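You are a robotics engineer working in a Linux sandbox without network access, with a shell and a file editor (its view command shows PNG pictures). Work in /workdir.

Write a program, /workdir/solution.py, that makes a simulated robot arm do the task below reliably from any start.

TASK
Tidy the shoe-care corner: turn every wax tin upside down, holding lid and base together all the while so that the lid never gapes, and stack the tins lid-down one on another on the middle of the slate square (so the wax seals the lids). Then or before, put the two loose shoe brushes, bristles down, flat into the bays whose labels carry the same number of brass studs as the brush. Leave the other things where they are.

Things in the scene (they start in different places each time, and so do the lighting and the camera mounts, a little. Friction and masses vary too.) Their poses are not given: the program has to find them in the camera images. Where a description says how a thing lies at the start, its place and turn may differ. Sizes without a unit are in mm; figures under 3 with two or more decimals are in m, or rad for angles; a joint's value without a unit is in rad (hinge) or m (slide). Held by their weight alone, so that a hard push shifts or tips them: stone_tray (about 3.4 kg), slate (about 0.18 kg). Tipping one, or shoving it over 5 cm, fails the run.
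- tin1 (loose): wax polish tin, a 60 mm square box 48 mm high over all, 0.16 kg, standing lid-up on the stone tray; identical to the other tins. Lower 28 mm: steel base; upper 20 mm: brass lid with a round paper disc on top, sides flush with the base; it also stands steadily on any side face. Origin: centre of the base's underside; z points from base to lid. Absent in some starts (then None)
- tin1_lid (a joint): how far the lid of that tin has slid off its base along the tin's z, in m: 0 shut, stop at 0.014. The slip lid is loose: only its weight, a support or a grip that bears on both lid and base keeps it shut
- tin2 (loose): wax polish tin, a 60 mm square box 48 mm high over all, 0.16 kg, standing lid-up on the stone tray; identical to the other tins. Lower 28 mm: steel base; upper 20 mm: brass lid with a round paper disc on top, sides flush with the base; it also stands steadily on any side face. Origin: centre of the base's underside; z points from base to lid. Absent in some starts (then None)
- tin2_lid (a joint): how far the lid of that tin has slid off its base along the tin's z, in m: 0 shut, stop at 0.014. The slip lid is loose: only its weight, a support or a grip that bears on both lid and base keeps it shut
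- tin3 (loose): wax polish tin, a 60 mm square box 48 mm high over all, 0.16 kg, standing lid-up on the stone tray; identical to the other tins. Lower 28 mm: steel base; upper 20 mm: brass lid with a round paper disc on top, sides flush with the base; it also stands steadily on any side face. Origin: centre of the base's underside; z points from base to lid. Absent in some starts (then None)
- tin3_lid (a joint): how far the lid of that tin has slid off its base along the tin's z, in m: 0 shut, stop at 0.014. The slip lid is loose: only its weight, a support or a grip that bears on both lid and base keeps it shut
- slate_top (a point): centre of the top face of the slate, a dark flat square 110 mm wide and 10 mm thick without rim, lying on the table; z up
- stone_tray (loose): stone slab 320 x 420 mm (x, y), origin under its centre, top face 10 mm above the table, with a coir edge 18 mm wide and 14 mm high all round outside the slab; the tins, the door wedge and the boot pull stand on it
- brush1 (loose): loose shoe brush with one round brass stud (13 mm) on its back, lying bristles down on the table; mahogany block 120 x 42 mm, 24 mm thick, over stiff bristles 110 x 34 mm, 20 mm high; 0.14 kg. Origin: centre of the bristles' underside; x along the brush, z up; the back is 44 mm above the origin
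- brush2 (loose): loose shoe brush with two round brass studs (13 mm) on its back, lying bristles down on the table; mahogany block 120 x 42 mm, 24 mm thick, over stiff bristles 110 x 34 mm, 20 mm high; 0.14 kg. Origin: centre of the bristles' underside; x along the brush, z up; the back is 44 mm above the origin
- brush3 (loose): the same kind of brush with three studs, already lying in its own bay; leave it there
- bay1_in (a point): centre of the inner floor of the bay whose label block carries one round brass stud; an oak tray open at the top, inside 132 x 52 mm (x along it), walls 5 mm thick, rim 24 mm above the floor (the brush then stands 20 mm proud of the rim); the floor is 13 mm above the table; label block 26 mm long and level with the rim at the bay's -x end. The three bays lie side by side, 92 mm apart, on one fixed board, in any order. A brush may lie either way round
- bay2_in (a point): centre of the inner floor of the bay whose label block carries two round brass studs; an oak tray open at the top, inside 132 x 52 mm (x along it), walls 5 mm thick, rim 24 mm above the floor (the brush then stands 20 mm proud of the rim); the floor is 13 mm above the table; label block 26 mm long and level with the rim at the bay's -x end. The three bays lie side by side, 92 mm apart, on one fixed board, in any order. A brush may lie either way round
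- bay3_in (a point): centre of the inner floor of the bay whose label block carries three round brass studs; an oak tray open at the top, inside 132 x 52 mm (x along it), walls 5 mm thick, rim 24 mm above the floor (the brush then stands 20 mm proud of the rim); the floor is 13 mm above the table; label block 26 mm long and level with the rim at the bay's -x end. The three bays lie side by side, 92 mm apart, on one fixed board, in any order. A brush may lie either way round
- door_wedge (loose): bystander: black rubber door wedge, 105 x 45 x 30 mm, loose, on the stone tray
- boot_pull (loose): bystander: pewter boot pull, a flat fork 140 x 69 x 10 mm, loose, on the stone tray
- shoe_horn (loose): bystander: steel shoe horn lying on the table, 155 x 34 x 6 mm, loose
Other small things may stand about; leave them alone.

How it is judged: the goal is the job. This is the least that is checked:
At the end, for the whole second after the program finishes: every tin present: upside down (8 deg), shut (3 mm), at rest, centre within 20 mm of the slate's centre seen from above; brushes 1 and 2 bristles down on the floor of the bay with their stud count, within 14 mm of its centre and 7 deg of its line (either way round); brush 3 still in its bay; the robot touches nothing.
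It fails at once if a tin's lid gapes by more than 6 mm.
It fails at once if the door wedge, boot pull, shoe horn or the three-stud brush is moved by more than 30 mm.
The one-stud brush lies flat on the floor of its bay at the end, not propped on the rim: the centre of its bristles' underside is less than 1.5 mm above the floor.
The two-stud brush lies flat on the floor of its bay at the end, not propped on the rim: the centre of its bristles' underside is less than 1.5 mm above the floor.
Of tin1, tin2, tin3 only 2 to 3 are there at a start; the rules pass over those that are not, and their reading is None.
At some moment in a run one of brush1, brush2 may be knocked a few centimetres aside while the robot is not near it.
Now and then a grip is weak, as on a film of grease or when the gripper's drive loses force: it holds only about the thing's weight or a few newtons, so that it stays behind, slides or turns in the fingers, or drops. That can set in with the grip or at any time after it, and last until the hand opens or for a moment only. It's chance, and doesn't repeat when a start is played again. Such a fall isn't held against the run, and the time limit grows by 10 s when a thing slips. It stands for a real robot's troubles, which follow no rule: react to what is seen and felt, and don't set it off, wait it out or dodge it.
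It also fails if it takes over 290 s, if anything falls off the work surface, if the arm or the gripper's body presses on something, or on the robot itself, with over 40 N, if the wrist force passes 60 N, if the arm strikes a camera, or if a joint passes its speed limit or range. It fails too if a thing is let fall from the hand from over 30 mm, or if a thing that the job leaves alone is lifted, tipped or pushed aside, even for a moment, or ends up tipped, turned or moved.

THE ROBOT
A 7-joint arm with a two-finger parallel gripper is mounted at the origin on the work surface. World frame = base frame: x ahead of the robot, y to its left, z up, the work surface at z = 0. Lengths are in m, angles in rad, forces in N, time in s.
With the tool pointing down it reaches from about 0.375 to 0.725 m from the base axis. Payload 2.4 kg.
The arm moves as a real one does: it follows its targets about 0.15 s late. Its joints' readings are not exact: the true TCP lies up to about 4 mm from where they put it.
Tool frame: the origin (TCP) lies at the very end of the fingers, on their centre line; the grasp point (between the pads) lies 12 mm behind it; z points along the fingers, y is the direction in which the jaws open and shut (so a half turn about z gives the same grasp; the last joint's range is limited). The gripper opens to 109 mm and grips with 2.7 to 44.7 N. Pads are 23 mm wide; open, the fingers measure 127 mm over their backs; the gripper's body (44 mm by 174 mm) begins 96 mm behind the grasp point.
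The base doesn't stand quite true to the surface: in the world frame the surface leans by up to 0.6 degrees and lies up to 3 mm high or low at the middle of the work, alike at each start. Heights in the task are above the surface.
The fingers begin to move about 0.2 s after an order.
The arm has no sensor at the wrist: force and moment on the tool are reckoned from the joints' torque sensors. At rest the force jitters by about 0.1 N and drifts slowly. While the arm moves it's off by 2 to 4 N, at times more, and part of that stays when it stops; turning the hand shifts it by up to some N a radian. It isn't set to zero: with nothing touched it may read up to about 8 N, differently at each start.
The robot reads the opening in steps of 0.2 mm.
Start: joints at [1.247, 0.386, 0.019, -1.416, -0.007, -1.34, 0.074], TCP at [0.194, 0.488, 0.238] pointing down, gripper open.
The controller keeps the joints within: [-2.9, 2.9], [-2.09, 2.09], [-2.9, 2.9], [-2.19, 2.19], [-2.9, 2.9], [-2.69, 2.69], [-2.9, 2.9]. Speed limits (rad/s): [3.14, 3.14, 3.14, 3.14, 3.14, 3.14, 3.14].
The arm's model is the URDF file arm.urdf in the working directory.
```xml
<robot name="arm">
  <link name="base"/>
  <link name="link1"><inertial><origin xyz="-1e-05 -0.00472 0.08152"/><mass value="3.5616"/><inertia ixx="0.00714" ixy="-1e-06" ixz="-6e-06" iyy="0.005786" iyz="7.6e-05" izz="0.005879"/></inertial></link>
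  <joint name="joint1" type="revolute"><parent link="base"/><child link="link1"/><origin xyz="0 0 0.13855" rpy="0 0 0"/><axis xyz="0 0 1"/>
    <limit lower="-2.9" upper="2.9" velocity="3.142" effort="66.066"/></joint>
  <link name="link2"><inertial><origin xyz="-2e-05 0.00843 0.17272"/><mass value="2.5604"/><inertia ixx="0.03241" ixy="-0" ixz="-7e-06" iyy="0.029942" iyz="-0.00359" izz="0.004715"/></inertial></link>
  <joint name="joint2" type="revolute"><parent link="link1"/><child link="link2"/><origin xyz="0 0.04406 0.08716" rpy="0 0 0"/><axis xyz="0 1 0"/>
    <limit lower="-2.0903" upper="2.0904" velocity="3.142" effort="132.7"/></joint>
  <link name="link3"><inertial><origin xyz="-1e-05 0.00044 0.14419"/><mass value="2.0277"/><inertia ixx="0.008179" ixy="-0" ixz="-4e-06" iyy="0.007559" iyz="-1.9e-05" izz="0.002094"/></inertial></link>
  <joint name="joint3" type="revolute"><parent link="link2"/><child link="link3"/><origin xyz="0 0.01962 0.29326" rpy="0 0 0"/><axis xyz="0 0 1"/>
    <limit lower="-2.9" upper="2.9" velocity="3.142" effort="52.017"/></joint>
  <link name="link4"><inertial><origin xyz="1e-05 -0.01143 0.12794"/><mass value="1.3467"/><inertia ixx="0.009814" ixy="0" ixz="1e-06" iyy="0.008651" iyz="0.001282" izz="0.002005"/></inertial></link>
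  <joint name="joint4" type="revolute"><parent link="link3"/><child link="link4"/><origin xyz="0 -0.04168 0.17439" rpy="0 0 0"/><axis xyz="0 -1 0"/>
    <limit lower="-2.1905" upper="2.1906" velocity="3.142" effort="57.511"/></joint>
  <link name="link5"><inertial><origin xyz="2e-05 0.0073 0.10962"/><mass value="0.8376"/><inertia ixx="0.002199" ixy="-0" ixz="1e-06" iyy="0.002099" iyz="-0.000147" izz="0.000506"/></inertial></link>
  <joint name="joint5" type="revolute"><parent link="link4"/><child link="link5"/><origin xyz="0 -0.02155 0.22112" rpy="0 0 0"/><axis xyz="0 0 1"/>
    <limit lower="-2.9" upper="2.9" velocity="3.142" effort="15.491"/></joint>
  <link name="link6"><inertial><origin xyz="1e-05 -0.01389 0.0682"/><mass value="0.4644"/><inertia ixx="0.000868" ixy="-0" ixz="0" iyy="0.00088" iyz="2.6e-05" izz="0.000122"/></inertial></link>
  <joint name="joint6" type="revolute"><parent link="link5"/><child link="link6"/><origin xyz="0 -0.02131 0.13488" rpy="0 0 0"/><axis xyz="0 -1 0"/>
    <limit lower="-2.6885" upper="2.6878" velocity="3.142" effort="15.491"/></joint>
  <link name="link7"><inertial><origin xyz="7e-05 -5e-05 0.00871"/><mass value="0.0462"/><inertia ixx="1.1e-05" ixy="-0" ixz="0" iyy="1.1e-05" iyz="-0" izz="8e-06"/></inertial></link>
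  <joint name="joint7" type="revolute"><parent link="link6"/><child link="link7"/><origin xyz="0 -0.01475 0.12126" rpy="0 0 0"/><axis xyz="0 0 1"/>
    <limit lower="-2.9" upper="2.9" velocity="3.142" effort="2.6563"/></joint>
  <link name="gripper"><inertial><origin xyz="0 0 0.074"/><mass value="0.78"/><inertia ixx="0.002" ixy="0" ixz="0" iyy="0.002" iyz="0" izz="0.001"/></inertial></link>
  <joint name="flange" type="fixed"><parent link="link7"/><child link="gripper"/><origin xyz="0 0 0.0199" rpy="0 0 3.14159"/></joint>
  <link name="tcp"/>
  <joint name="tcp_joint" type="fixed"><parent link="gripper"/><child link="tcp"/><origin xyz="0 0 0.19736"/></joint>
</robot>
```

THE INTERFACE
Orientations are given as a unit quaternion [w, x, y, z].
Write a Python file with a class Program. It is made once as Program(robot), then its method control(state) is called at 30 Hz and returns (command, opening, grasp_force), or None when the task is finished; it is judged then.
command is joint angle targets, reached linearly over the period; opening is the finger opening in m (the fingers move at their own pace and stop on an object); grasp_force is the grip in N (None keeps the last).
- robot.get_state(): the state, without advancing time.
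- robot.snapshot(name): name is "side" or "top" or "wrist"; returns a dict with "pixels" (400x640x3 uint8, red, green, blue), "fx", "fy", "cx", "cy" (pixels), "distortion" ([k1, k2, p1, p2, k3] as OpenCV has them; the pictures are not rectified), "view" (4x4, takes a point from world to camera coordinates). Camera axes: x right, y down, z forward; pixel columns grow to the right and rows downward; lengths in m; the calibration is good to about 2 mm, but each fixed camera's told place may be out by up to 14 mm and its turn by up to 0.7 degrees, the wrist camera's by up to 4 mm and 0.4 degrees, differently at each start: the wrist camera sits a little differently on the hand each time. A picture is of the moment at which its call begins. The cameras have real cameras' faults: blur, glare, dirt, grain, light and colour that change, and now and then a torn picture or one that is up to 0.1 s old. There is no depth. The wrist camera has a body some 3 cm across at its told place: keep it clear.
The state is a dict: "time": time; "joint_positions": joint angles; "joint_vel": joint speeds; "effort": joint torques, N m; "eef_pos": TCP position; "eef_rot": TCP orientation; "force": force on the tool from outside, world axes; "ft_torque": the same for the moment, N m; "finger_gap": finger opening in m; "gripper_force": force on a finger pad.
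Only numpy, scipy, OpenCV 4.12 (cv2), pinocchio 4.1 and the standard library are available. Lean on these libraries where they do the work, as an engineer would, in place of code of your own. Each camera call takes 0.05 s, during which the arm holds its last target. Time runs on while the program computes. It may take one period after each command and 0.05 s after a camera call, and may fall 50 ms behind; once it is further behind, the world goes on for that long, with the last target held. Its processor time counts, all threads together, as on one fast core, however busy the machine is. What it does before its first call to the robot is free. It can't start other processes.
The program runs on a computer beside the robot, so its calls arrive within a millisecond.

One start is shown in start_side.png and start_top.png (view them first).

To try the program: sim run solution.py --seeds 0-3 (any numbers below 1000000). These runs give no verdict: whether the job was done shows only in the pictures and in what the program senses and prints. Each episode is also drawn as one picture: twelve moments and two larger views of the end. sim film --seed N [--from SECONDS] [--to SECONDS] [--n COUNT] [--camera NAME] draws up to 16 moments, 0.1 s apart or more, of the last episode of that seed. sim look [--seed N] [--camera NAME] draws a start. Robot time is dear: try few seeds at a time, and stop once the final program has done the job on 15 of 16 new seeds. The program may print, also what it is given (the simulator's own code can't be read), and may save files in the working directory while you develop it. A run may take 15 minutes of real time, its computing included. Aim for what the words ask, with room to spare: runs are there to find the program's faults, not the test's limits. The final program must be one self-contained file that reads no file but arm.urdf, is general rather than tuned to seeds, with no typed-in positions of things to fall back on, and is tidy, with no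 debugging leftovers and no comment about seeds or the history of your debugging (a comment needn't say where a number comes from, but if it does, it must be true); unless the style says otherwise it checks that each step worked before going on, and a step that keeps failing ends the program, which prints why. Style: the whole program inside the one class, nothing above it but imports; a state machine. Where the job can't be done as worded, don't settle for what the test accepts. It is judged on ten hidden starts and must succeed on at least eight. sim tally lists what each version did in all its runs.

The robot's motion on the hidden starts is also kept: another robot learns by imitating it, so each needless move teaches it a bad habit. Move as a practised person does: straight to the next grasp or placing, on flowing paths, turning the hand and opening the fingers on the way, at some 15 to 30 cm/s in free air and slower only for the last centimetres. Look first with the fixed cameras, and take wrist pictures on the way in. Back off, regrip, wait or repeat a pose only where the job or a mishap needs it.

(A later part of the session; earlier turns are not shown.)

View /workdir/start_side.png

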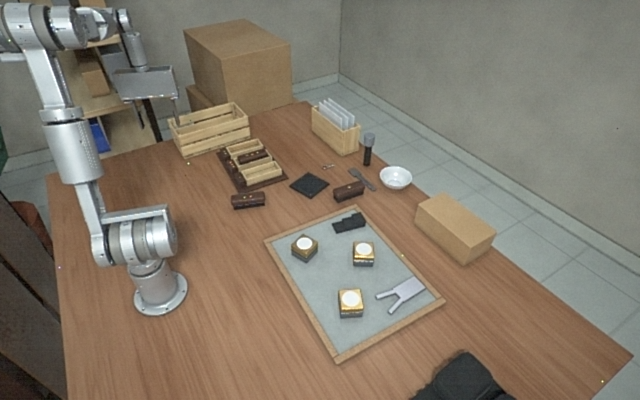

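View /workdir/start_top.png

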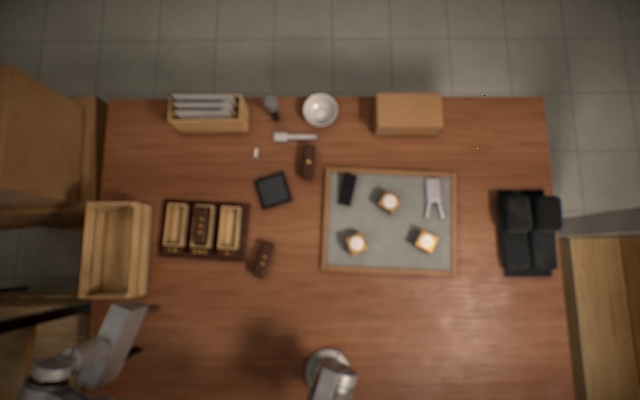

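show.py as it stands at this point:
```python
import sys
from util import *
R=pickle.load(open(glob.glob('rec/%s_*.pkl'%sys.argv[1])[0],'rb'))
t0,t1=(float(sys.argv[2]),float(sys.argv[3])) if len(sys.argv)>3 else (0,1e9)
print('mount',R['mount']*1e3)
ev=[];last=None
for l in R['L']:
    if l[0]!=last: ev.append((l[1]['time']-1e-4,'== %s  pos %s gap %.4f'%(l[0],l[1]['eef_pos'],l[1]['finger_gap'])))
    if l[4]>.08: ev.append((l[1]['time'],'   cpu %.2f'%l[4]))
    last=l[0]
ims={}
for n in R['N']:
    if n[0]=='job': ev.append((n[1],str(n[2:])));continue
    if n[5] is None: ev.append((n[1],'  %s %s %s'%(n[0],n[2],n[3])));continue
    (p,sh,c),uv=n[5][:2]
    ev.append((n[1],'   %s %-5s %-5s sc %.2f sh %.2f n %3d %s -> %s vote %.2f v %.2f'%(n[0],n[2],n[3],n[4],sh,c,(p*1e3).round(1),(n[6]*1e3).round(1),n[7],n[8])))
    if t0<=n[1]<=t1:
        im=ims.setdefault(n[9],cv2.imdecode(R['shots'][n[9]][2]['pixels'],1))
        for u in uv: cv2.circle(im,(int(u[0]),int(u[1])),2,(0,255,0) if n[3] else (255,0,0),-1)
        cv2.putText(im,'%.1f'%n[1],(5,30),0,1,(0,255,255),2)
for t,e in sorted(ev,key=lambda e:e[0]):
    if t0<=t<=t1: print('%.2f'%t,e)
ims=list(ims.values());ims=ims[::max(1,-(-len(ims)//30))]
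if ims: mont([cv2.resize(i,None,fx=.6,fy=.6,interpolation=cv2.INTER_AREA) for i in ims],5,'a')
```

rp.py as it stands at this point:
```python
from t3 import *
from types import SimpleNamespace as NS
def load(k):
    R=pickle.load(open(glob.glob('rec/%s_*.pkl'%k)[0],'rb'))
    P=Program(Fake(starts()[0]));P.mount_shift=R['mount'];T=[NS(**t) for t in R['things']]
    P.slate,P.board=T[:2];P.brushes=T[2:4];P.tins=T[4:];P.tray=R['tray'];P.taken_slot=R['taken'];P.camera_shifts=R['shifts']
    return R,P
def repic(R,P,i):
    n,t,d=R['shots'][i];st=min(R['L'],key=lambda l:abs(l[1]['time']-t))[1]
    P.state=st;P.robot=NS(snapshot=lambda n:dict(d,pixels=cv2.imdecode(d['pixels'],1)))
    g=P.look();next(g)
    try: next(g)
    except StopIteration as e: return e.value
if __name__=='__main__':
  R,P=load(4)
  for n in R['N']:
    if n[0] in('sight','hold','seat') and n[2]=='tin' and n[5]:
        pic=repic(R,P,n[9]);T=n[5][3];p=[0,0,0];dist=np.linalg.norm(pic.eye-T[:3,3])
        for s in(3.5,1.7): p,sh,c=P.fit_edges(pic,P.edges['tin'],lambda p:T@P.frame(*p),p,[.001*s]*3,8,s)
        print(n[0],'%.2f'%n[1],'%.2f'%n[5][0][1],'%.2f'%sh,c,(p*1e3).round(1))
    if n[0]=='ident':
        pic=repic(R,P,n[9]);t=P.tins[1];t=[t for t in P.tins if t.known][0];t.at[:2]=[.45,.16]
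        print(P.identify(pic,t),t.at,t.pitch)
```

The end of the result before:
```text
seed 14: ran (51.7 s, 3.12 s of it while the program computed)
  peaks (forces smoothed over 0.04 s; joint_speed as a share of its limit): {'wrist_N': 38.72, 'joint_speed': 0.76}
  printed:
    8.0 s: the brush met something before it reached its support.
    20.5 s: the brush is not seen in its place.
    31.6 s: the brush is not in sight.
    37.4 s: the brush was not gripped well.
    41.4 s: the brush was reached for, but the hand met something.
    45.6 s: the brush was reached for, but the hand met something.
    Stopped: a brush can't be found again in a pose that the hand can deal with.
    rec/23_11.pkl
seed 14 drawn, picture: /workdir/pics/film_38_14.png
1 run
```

```bash
cd /workdir && python show.py 23 18 52 | grep -v "hold brush True\|sight board" | head -120
```

View /workdir/pics/a.png

```text
mount [-2.2026  0.872  -1.5345]
19.94 == release  pos [0.4845 0.5282 0.0712] gap 0.0418
20.31    sight brush True  sc 0.00 sh 0.62 n  55 [  476.6   512.9 -3076.8] -> [  476.6   512.9    13.  -3076.8] vote -3.25 v 0.01
20.31 ('offset', np.False_, array([-6.6, -2.8]))
20.39    sight brush True  sc 0.00 sh 0.65 n  54 [  483.7   500.  -2996. ] -> [  476.6   512.9    13.  -3076.8] vote -3.25 v 0.02
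20.39 ('offset', np.False_, array([-6.5, -2.9]))
20.47 == recover  pos [0.4844 0.527  0.0707] gap 0.0677
20.48    sight brush True  sc 0.00 sh 0.60 n  52 [  483.8   495.7 -3293.7] -> [  483.7   500.     13.  -2996. ] vote -3.25 v 0.01
20.48 ('offset', np.False_, array([  0.2, -16.2]))
21.43    cpu 0.13
21.43    ident brush True  sc 0.00 sh 0.00 n   0 [  480.2   501.3     0.  -3197.6] -> [  480.2   501.3     0.  -3197.6] vote 0.00 v 0.00
22.34 == approach  pos [0.4872 0.4351 0.1733] gap 0.1089
22.34    cpu 0.13
22.34    ident brush True  sc 0.00 sh 0.00 n   0 [  491.8   495.2    37.  -3101.3] -> [  491.8   495.2    37.  -3101.3] vote 0.00 v 0.00
22.34 ('brush', 'spot', array([ 0.486,  0.501,  0.017, -3.101]), array([ 2., -6.,  0.]))
22.43    sight brush True  sc 0.00 sh 0.79 n  72 [  485.9   498.8 -3086.2] -> [  485.9   498.8    17.3 -3086.2] vote -3.79 v 0.01
22.64    sight brush True  sc 0.00 sh 0.81 n  72 [  485.7   499.1 -3085.9] -> [  485.8   498.9    17.3 -3086.1] vote -4.42 v 0.09
22.86    sight brush True  sc 0.00 sh 0.88 n  72 [  485.5   500.  -3085.7] -> [  485.8   499.1    17.3 -3086.1] vote -5.10 v 0.21
23.07    sight brush True  sc 0.00 sh 0.69 n  72 [  485.4   500.9 -3045.3] -> [  485.7   499.4    17.3 -3078.3] vote -5.75 v 0.17
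23.29    sight brush True  sc 0.00 sh 0.65 n  72 [  485.6   500.8 -3024. ] -> [  485.7   499.7    17.3 -3066. ] vote -6.21 v 0.14
23.51    sight brush True  sc 0.00 sh 0.77 n  64 [  486.2   500.8 -3003.5] -> [  485.9   500.1    17.3 -3043.7] vote -6.21 v 0.09
23.82 == grasp  pos [0.487  0.4988 0.0542] gap 0.0679
24.79 == carry  pos [0.4822 0.5084 0.0513] gap 0.0399
24.79    seat brush True  sc 0.00 sh 0.31 n  51 [-1.9] -> [0. 0. 0.] vote 0.00 v 28.67
25.04    hold brush False sc 0.00 sh 0.42 n  50 [-2.1  0.6  6.2] -> [0. 0. 0.] vote 1.00 v 27.08
25.16    hold brush False sc 0.00 sh 0.48 n  50 [-3.   0.8  8.9] -> [0. 0. 0.] vote 1.00 v 25.61
25.24 == secure  pos [0.4812 0.4991 0.0722] gap 0.0372
25.27    cpu 0.16
25.27    hold brush False sc 0.00 sh 0.38 n  50 [-2.3  0.6  6.8] -> [0. 0. 0.] vote 1.00 v 25.65
25.27    refit brush False sc 0.00 sh 0.00 n   0 [0. 0. 0.] -> [0. 0. 0.] vote 0.00 v 25.65
25.36    cpu 0.14
25.36    hold brush False sc 0.00 sh 0.52 n  50 [-2.   0.6  6.8] -> [0. 0. 0.] vote 1.00 v 25.68
25.36    refit brush False sc 0.00 sh 0.00 n   0 [0. 0. 0.] -> [0. 0. 0.] vote 0.00 v 25.68
25.44 == carry  pos [0.4856 0.4968 0.0938] gap 0.0372
25.44    cpu 0.20
25.44    hold brush False sc 0.00 sh 0.50 n  50 [-2.4  0.8  8.7] -> [0. 0. 0.] vote 1.00 v 25.66
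25.44    refit brush False sc 0.00 sh 0.00 n   0 [0. 0. 0.] -> [0. 0. 0.] vote 0.00 v 25.66
25.69    hold brush False sc 0.00 sh 0.48 n  50 [-1.9  0.5  6.6] -> [0. 0. 0.] vote 1.00 v 25.63
25.81    hold brush False sc 0.00 sh 0.38 n  50 [-2.4  0.7  8.4] -> [0. 0. 0.] vote 1.00 v 25.66
25.89 == secure  pos [0.4786 0.4929 0.1055] gap 0.0372
25.93    cpu 0.23
25.93    hold brush False sc 0.00 sh 0.40 n  50 [-1.7  0.7  8.3] -> [0. 0. 0.] vote 1.00 v 25.66
25.93    refit brush False sc 0.00 sh 0.00 n   0 [0. 0. 0.] -> [0. 0. 0.] vote 0.00 v 25.66
26.07    cpu 0.21
26.07    hold brush False sc 0.00 sh 0.46 n  50 [-1.4  0.6  7.5] -> [0. 0. 0.] vote 1.00 v 25.64
26.07    refit brush False sc 0.00 sh 0.00 n   0 [0. 0. 0.] -> [0. 0. 0.] vote 0.00 v 25.64
26.23 == carry  pos [0.461  0.4861 0.1074] gap 0.0372
26.23    cpu 0.21
26.23    hold brush False sc 0.00 sh 0.52 n  50 [-1.6  0.4  5.6] -> [0. 0. 0.] vote 1.00 v 25.63
26.23    refit brush False sc 0.00 sh 0.00 n   0 [0. 0. 0.] -> [0. 0. 0.] vote 0.00 v 25.63
26.57    hold brush False sc 0.00 sh 0.44 n  50 [-0.2  0.4  4.5] -> [0. 0. 0.] vote 1.00 v 25.64
26.91    hold brush False sc 0.00 sh 0.50 n  50 [-0.3  0.6  6.7] -> [0. 0. 0.] vote 1.00 v 25.63
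27.02    hold brush False sc 0.00 sh 0.38 n  50 [-0.9  0.3  3.4] -> [0. 0. 0.] vote 1.00 v 25.65
27.11 == secure  pos [0.3756 0.423  0.1078] gap 0.0372
27.14    cpu 0.20
27.14    hold brush False sc 0.00 sh 0.50 n  50 [-0.8  0.8  8.3] -> [0. 0. 0.] vote 1.00 v 25.64
27.14    refit brush False sc 0.00 sh 0.00 n   0 [0. 0. 0.] -> [0. 0. 0.] vote 0.00 v 25.64
27.32    cpu 0.21
27.32    hold brush False sc 0.00 sh 0.34 n  50 [-0.6  0.3  3.4] -> [0. 0. 0.] vote 1.00 v 25.64
27.32    refit brush False sc 0.00 sh 0.00 n   0 [0. 0. 0.] -> [0. 0. 0.] vote 0.00 v 25.64
27.49 == carry  pos [0.3459 0.4048 0.1071] gap 0.0372
27.49    cpu 0.21
27.49    hold brush False sc 0.00 sh 0.46 n  50 [-0.7  0.6  7.1] -> [0. 0. 0.] vote 1.00 v 25.63
27.49    refit brush False sc 0.00 sh 0.00 n   0 [0. 0. 0.] -> [0. 0. 0.] vote 0.00 v 25.63
27.82    hold brush False sc 0.00 sh 0.54 n  50 [-0.   0.6  6.3] -> [0. 0. 0.] vote 1.00 v 25.65
27.93    hold brush False sc 0.00 sh 0.34 n  50 [ 0.2 -0.1 -0.6] -> [0. 0. 0.] vote 1.00 v 25.66
28.02 == secure  pos [0.3276 0.3904 0.0918] gap 0.0372
28.05    cpu 0.19
28.05    hold brush False sc 0.00 sh 0.42 n  50 [0.1 0.5 5.9] -> [0. 0. 0.] vote 1.00 v 25.65
28.05    refit brush False sc 0.00 sh 0.00 n   0 [0. 0. 0.] -> [0. 0. 0.] vote 0.00 v 25.65
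28.18    cpu 0.18
28.18    hold brush False sc 0.00 sh 0.42 n  50 [-0.1  0.5  6.2] -> [0. 0. 0.] vote 1.00 v 25.61
28.18    refit brush False sc 0.00 sh 0.00 n   0 [0. 0. 0.] -> [0. 0. 0.] vote 0.00 v 25.61
28.27 == carry  pos [0.3134 0.383  0.0781] gap 0.0372
28.27    cpu 0.20
28.27    hold brush False sc 0.00 sh 0.48 n  50 [-1.6  0.8  8.2] -> [0. 0. 0.] vote 1.00 v 25.63
28.27    refit brush False sc 0.00 sh 0.00 n   0 [0. 0. 0.] -> [0. 0. 0.] vote 0.00 v 25.63
28.58    hold brush False sc 0.00 sh 0.42 n  50 [0.3 0.4 4. ] -> [0. 0. 0.] vote 1.00 v 25.64
30.00 == release  pos [0.3103 0.3798 0.0351] gap 0.0368
30.37 == approach  pos [0.3104 0.3799 0.0347] gap 0.0552
30.37 ('brush', 'bay', array([0.313, 0.379, 0.   , 3.029]), array([-6.,  2.,  0.]))
30.40   sight brush False
30.62   sight brush False
30.83   sight brush False
31.05   sight brush False
31.27   sight brush False
31.48   sight brush False
31.57 == recover  pos [0.3129 0.3794 0.033 ] gap 0.0679
32.60    cpu 0.11
32.60    ident brush True  sc 0.00 sh 0.00 n   0 [ 401.1  391.1   10.  4744.7] -> [ 401.1  391.1   10.  4744.7] vote 0.00 v 0.00
33.52 == approach  pos [0.3228 0.3264 0.1602] gap 0.1089
33.52    ident brush True  sc 0.00 sh 0.00 n   0 [ 405.4  314.1   37.  4753. ] -> [ 405.4  314.1   37.  4753. ] vote 0.00 v 0.00
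33.52 ('brush', 'spot', array([0.405, 0.314, 0.037, 4.753]), array([-88.,  -6.,   0.]))
33.60    sight brush True  sc 0.00 sh 0.56 n  55 [ 405.1  314.2 4727.5] -> [ 405.1  314.2   37.  4727.5] vote -6.21 v 0.01
33.82    sight brush True  sc 0.00 sh 0.63 n  57 [ 404.7  313.4 4711.3] -> [ 404.9  313.9   37.  4721.7] vote -6.48 v 0.02
34.03    sight brush True  sc 0.00 sh 0.58 n  57 [ 411.6  312.7 5260.2] -> [ 404.9  313.9   37.  4721.7] vote -6.85 v 0.07
34.25    sight brush True  sc 0.00 sh 0.61 n  70 [ 404.4  307.  4712.9] -> [ 404.9  313.9   37.  4721.7] vote -7.19 v 0.09
34.47    sight brush True  sc 0.00 sh 0.61 n  72 [ 403.3  304.3 4705.1] -> [ 404.9  313.9   37.  4721.7] vote -7.58 v 0.11
34.68    sight brush True  sc 0.00 sh 0.54 n  72 [ 401.8  302.8 4697.2] -> [ 404.9  313.9   37.  4721.7] vote -7.98 v 0.08
34.90    sight brush True  sc 0.00 sh 0.54 n  68 [ 411.2  321.7 3928. ] -> [ 404.9  313.9   37.  4721.7] vote -8.29 v 0.12
35.12    sight brush True  sc 0.00 sh 0.59 n  70 [ 408.   321.8 4198.8] -> [ 404.9  313.9   37.  4721.7] vote -8.29 v 0.14
35.33    sight brush True  sc 0.00 sh 0.53 n  60 [ 409.1  319.2 4130.7] -> [ 404.9  313.9   37.  4721.7] vote -8.29 v 0.10
35.65 == grasp  pos [0.4051 0.314  0.0741] gap 0.0679
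36.75    seat brush True  sc 0.00 sh 0.20 n  25 [0.3] -> [0. 0. 0.] vote 0.00 v 0.00
37.43 == recover  pos [0.405  0.3138 0.07  ] gap 0.0577
38.47    ident brush False sc 0.00 sh 0.00 n   0 [ 404.9  313.9   37.  4721.7] -> [ 404.9  313.9   37.  4721.7] vote 0.00 v 0.00
38.55    cpu 0.09
38.55    ident brush True  sc 0.00 sh 0.00 n   0 [ 412.5  373.2   37.  5649.9] -> [ 412.5  373.2   37.  5649.9] vote 0.00 v 0.00
39.47 == approach  pos [0.3524 0.2983 0.1972] gap 0.1089
39.47    cpu 0.15
39.47    ident brush True  sc 0.00 sh 0.00 n   0 [ 434.1  299.5    0.  6055.9] -> [ 434.1  299.5    0.  6055.9] vote 0.00 v 0.00
39.47 ('brush', 'spot', array([0.434, 0.299, 0.   , 6.056]), array([-13.,  -6.,   0.]))
39.60    sight brush False sc 0.00 sh 0.39 n  72 [ 434.9  299.4 6079.8] -> [ 434.1  299.5    0.  6055.9] vote -8.29 v 0.01
39.82    sight brush False sc 0.00 sh 0.35 n  72 [ 434.7  299.2 6078. ] -> [ 434.1  299.5    0.  6055.9] vote -8.29 v 0.02
40.03    sight brush False sc 0.00 sh 0.39 n  72 [ 435.5  297.9 6099.7] -> [ 434.1  299.5    0.  6055.9] vote -8.29 v 0.09
40.25    sight brush True  sc 0.00 sh 0.49 n  72 [ 437.5  296.7 6112.6] -> [ 437.5  296.7    0.  6112.6] vote -8.36 v 0.12
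40.47    sight brush False sc 0.00 sh 0.43 n  72 [ 440.8  296.  6120.6] -> [ 437.5  296.7    0.  6112.6] vote -8.36 v 0.13
40.68    sight brush True  sc 0.00 sh 0.56 n  72 [ 436.3  307.7 7256.7] -> [ 436.3  307.7    0.  7256.7] vote -8.72 v 0.15
40.87    sight brush True  sc 0.00 sh 0.51 n  69 [ 435.8  309.2 7238.1] -> [ 436.   308.5    0.  7246.5] vote -9.14 v 0.14
41.08   sight brush False
```

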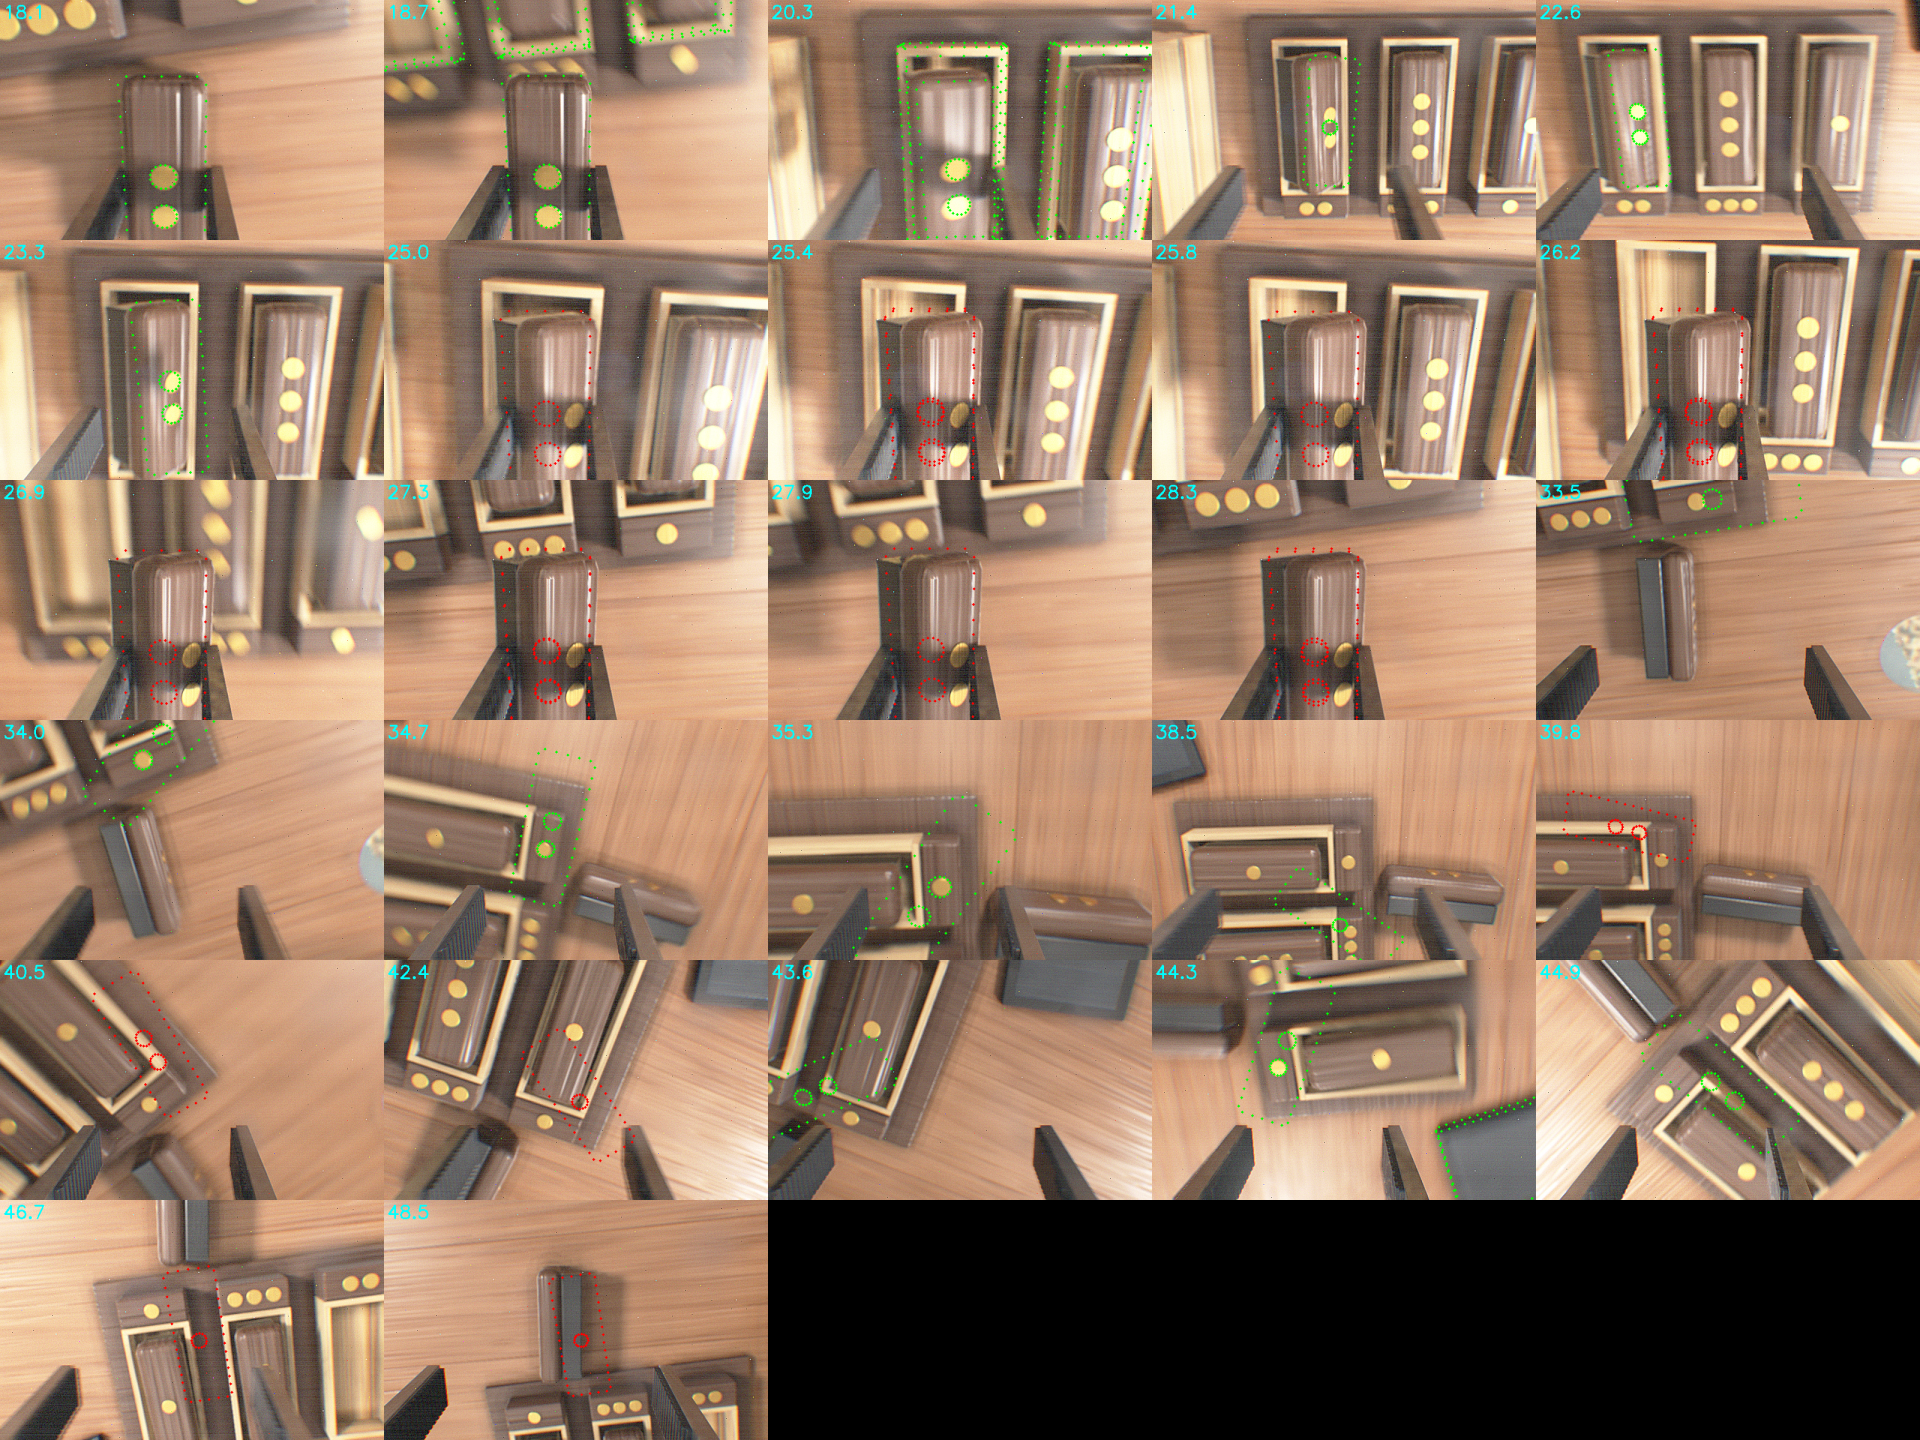

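```bash
cd /workdir && cat > t6.py <<'E'
from rp import *
for k in (21,22,23):
    R,P=load(k); prev=None
    for n in R['N']:
        if n[0]=='ident' and n[2]=='brush':
            pic=repic(R,P,n[9]); t=min(P.brushes,key=lambda b:abs(b.vote-last[7]) if b.vote*last[7]>0 else 99)
            at=n[6]; e=P.edges_of(t)
            _,sh,c=P.fit_thing(pic,e,at,0.,1.2)
            cnt=1 if t.vote>0 else 2
            sc=P.search(pic,P.plate(0.070, 0.022, 0.044, P.MAHOGANY) + P.brush_studs(cnt),P.frame(z=at[2]),[at[3]],at[:2],.004,.001,P.MAHOGANY,0.,P.STUD_TONE).max()
            print(k,'%.1f'%n[1],n[3],at.round(3),'share %.2f n %d studs %.2f'%(sh,c,sc))
        if n[0]=='sight' and n[2]=='brush': last=n
E
python t6.py
```

```text
Traceback (most recent call last):
  File "/workdir/t6.py", line 6, in <module>
    pic=repic(R,P,n[9]); t=min(P.brushes,key=lambda b:abs(b.vote-last[7]) if b.vote*last[7]>0 else 99)
  File "/workdir/rp.py", line 12, in repic
    try: next(g)
         ~~~~^^^
  File "/workdir/solution.py", line 835, in look
    tool = np.linalg.inv(self.camera @ shot["view"])
                         ^^^^^^^^^^^
AttributeError: 'Program' object has no attribute 'camera'
```

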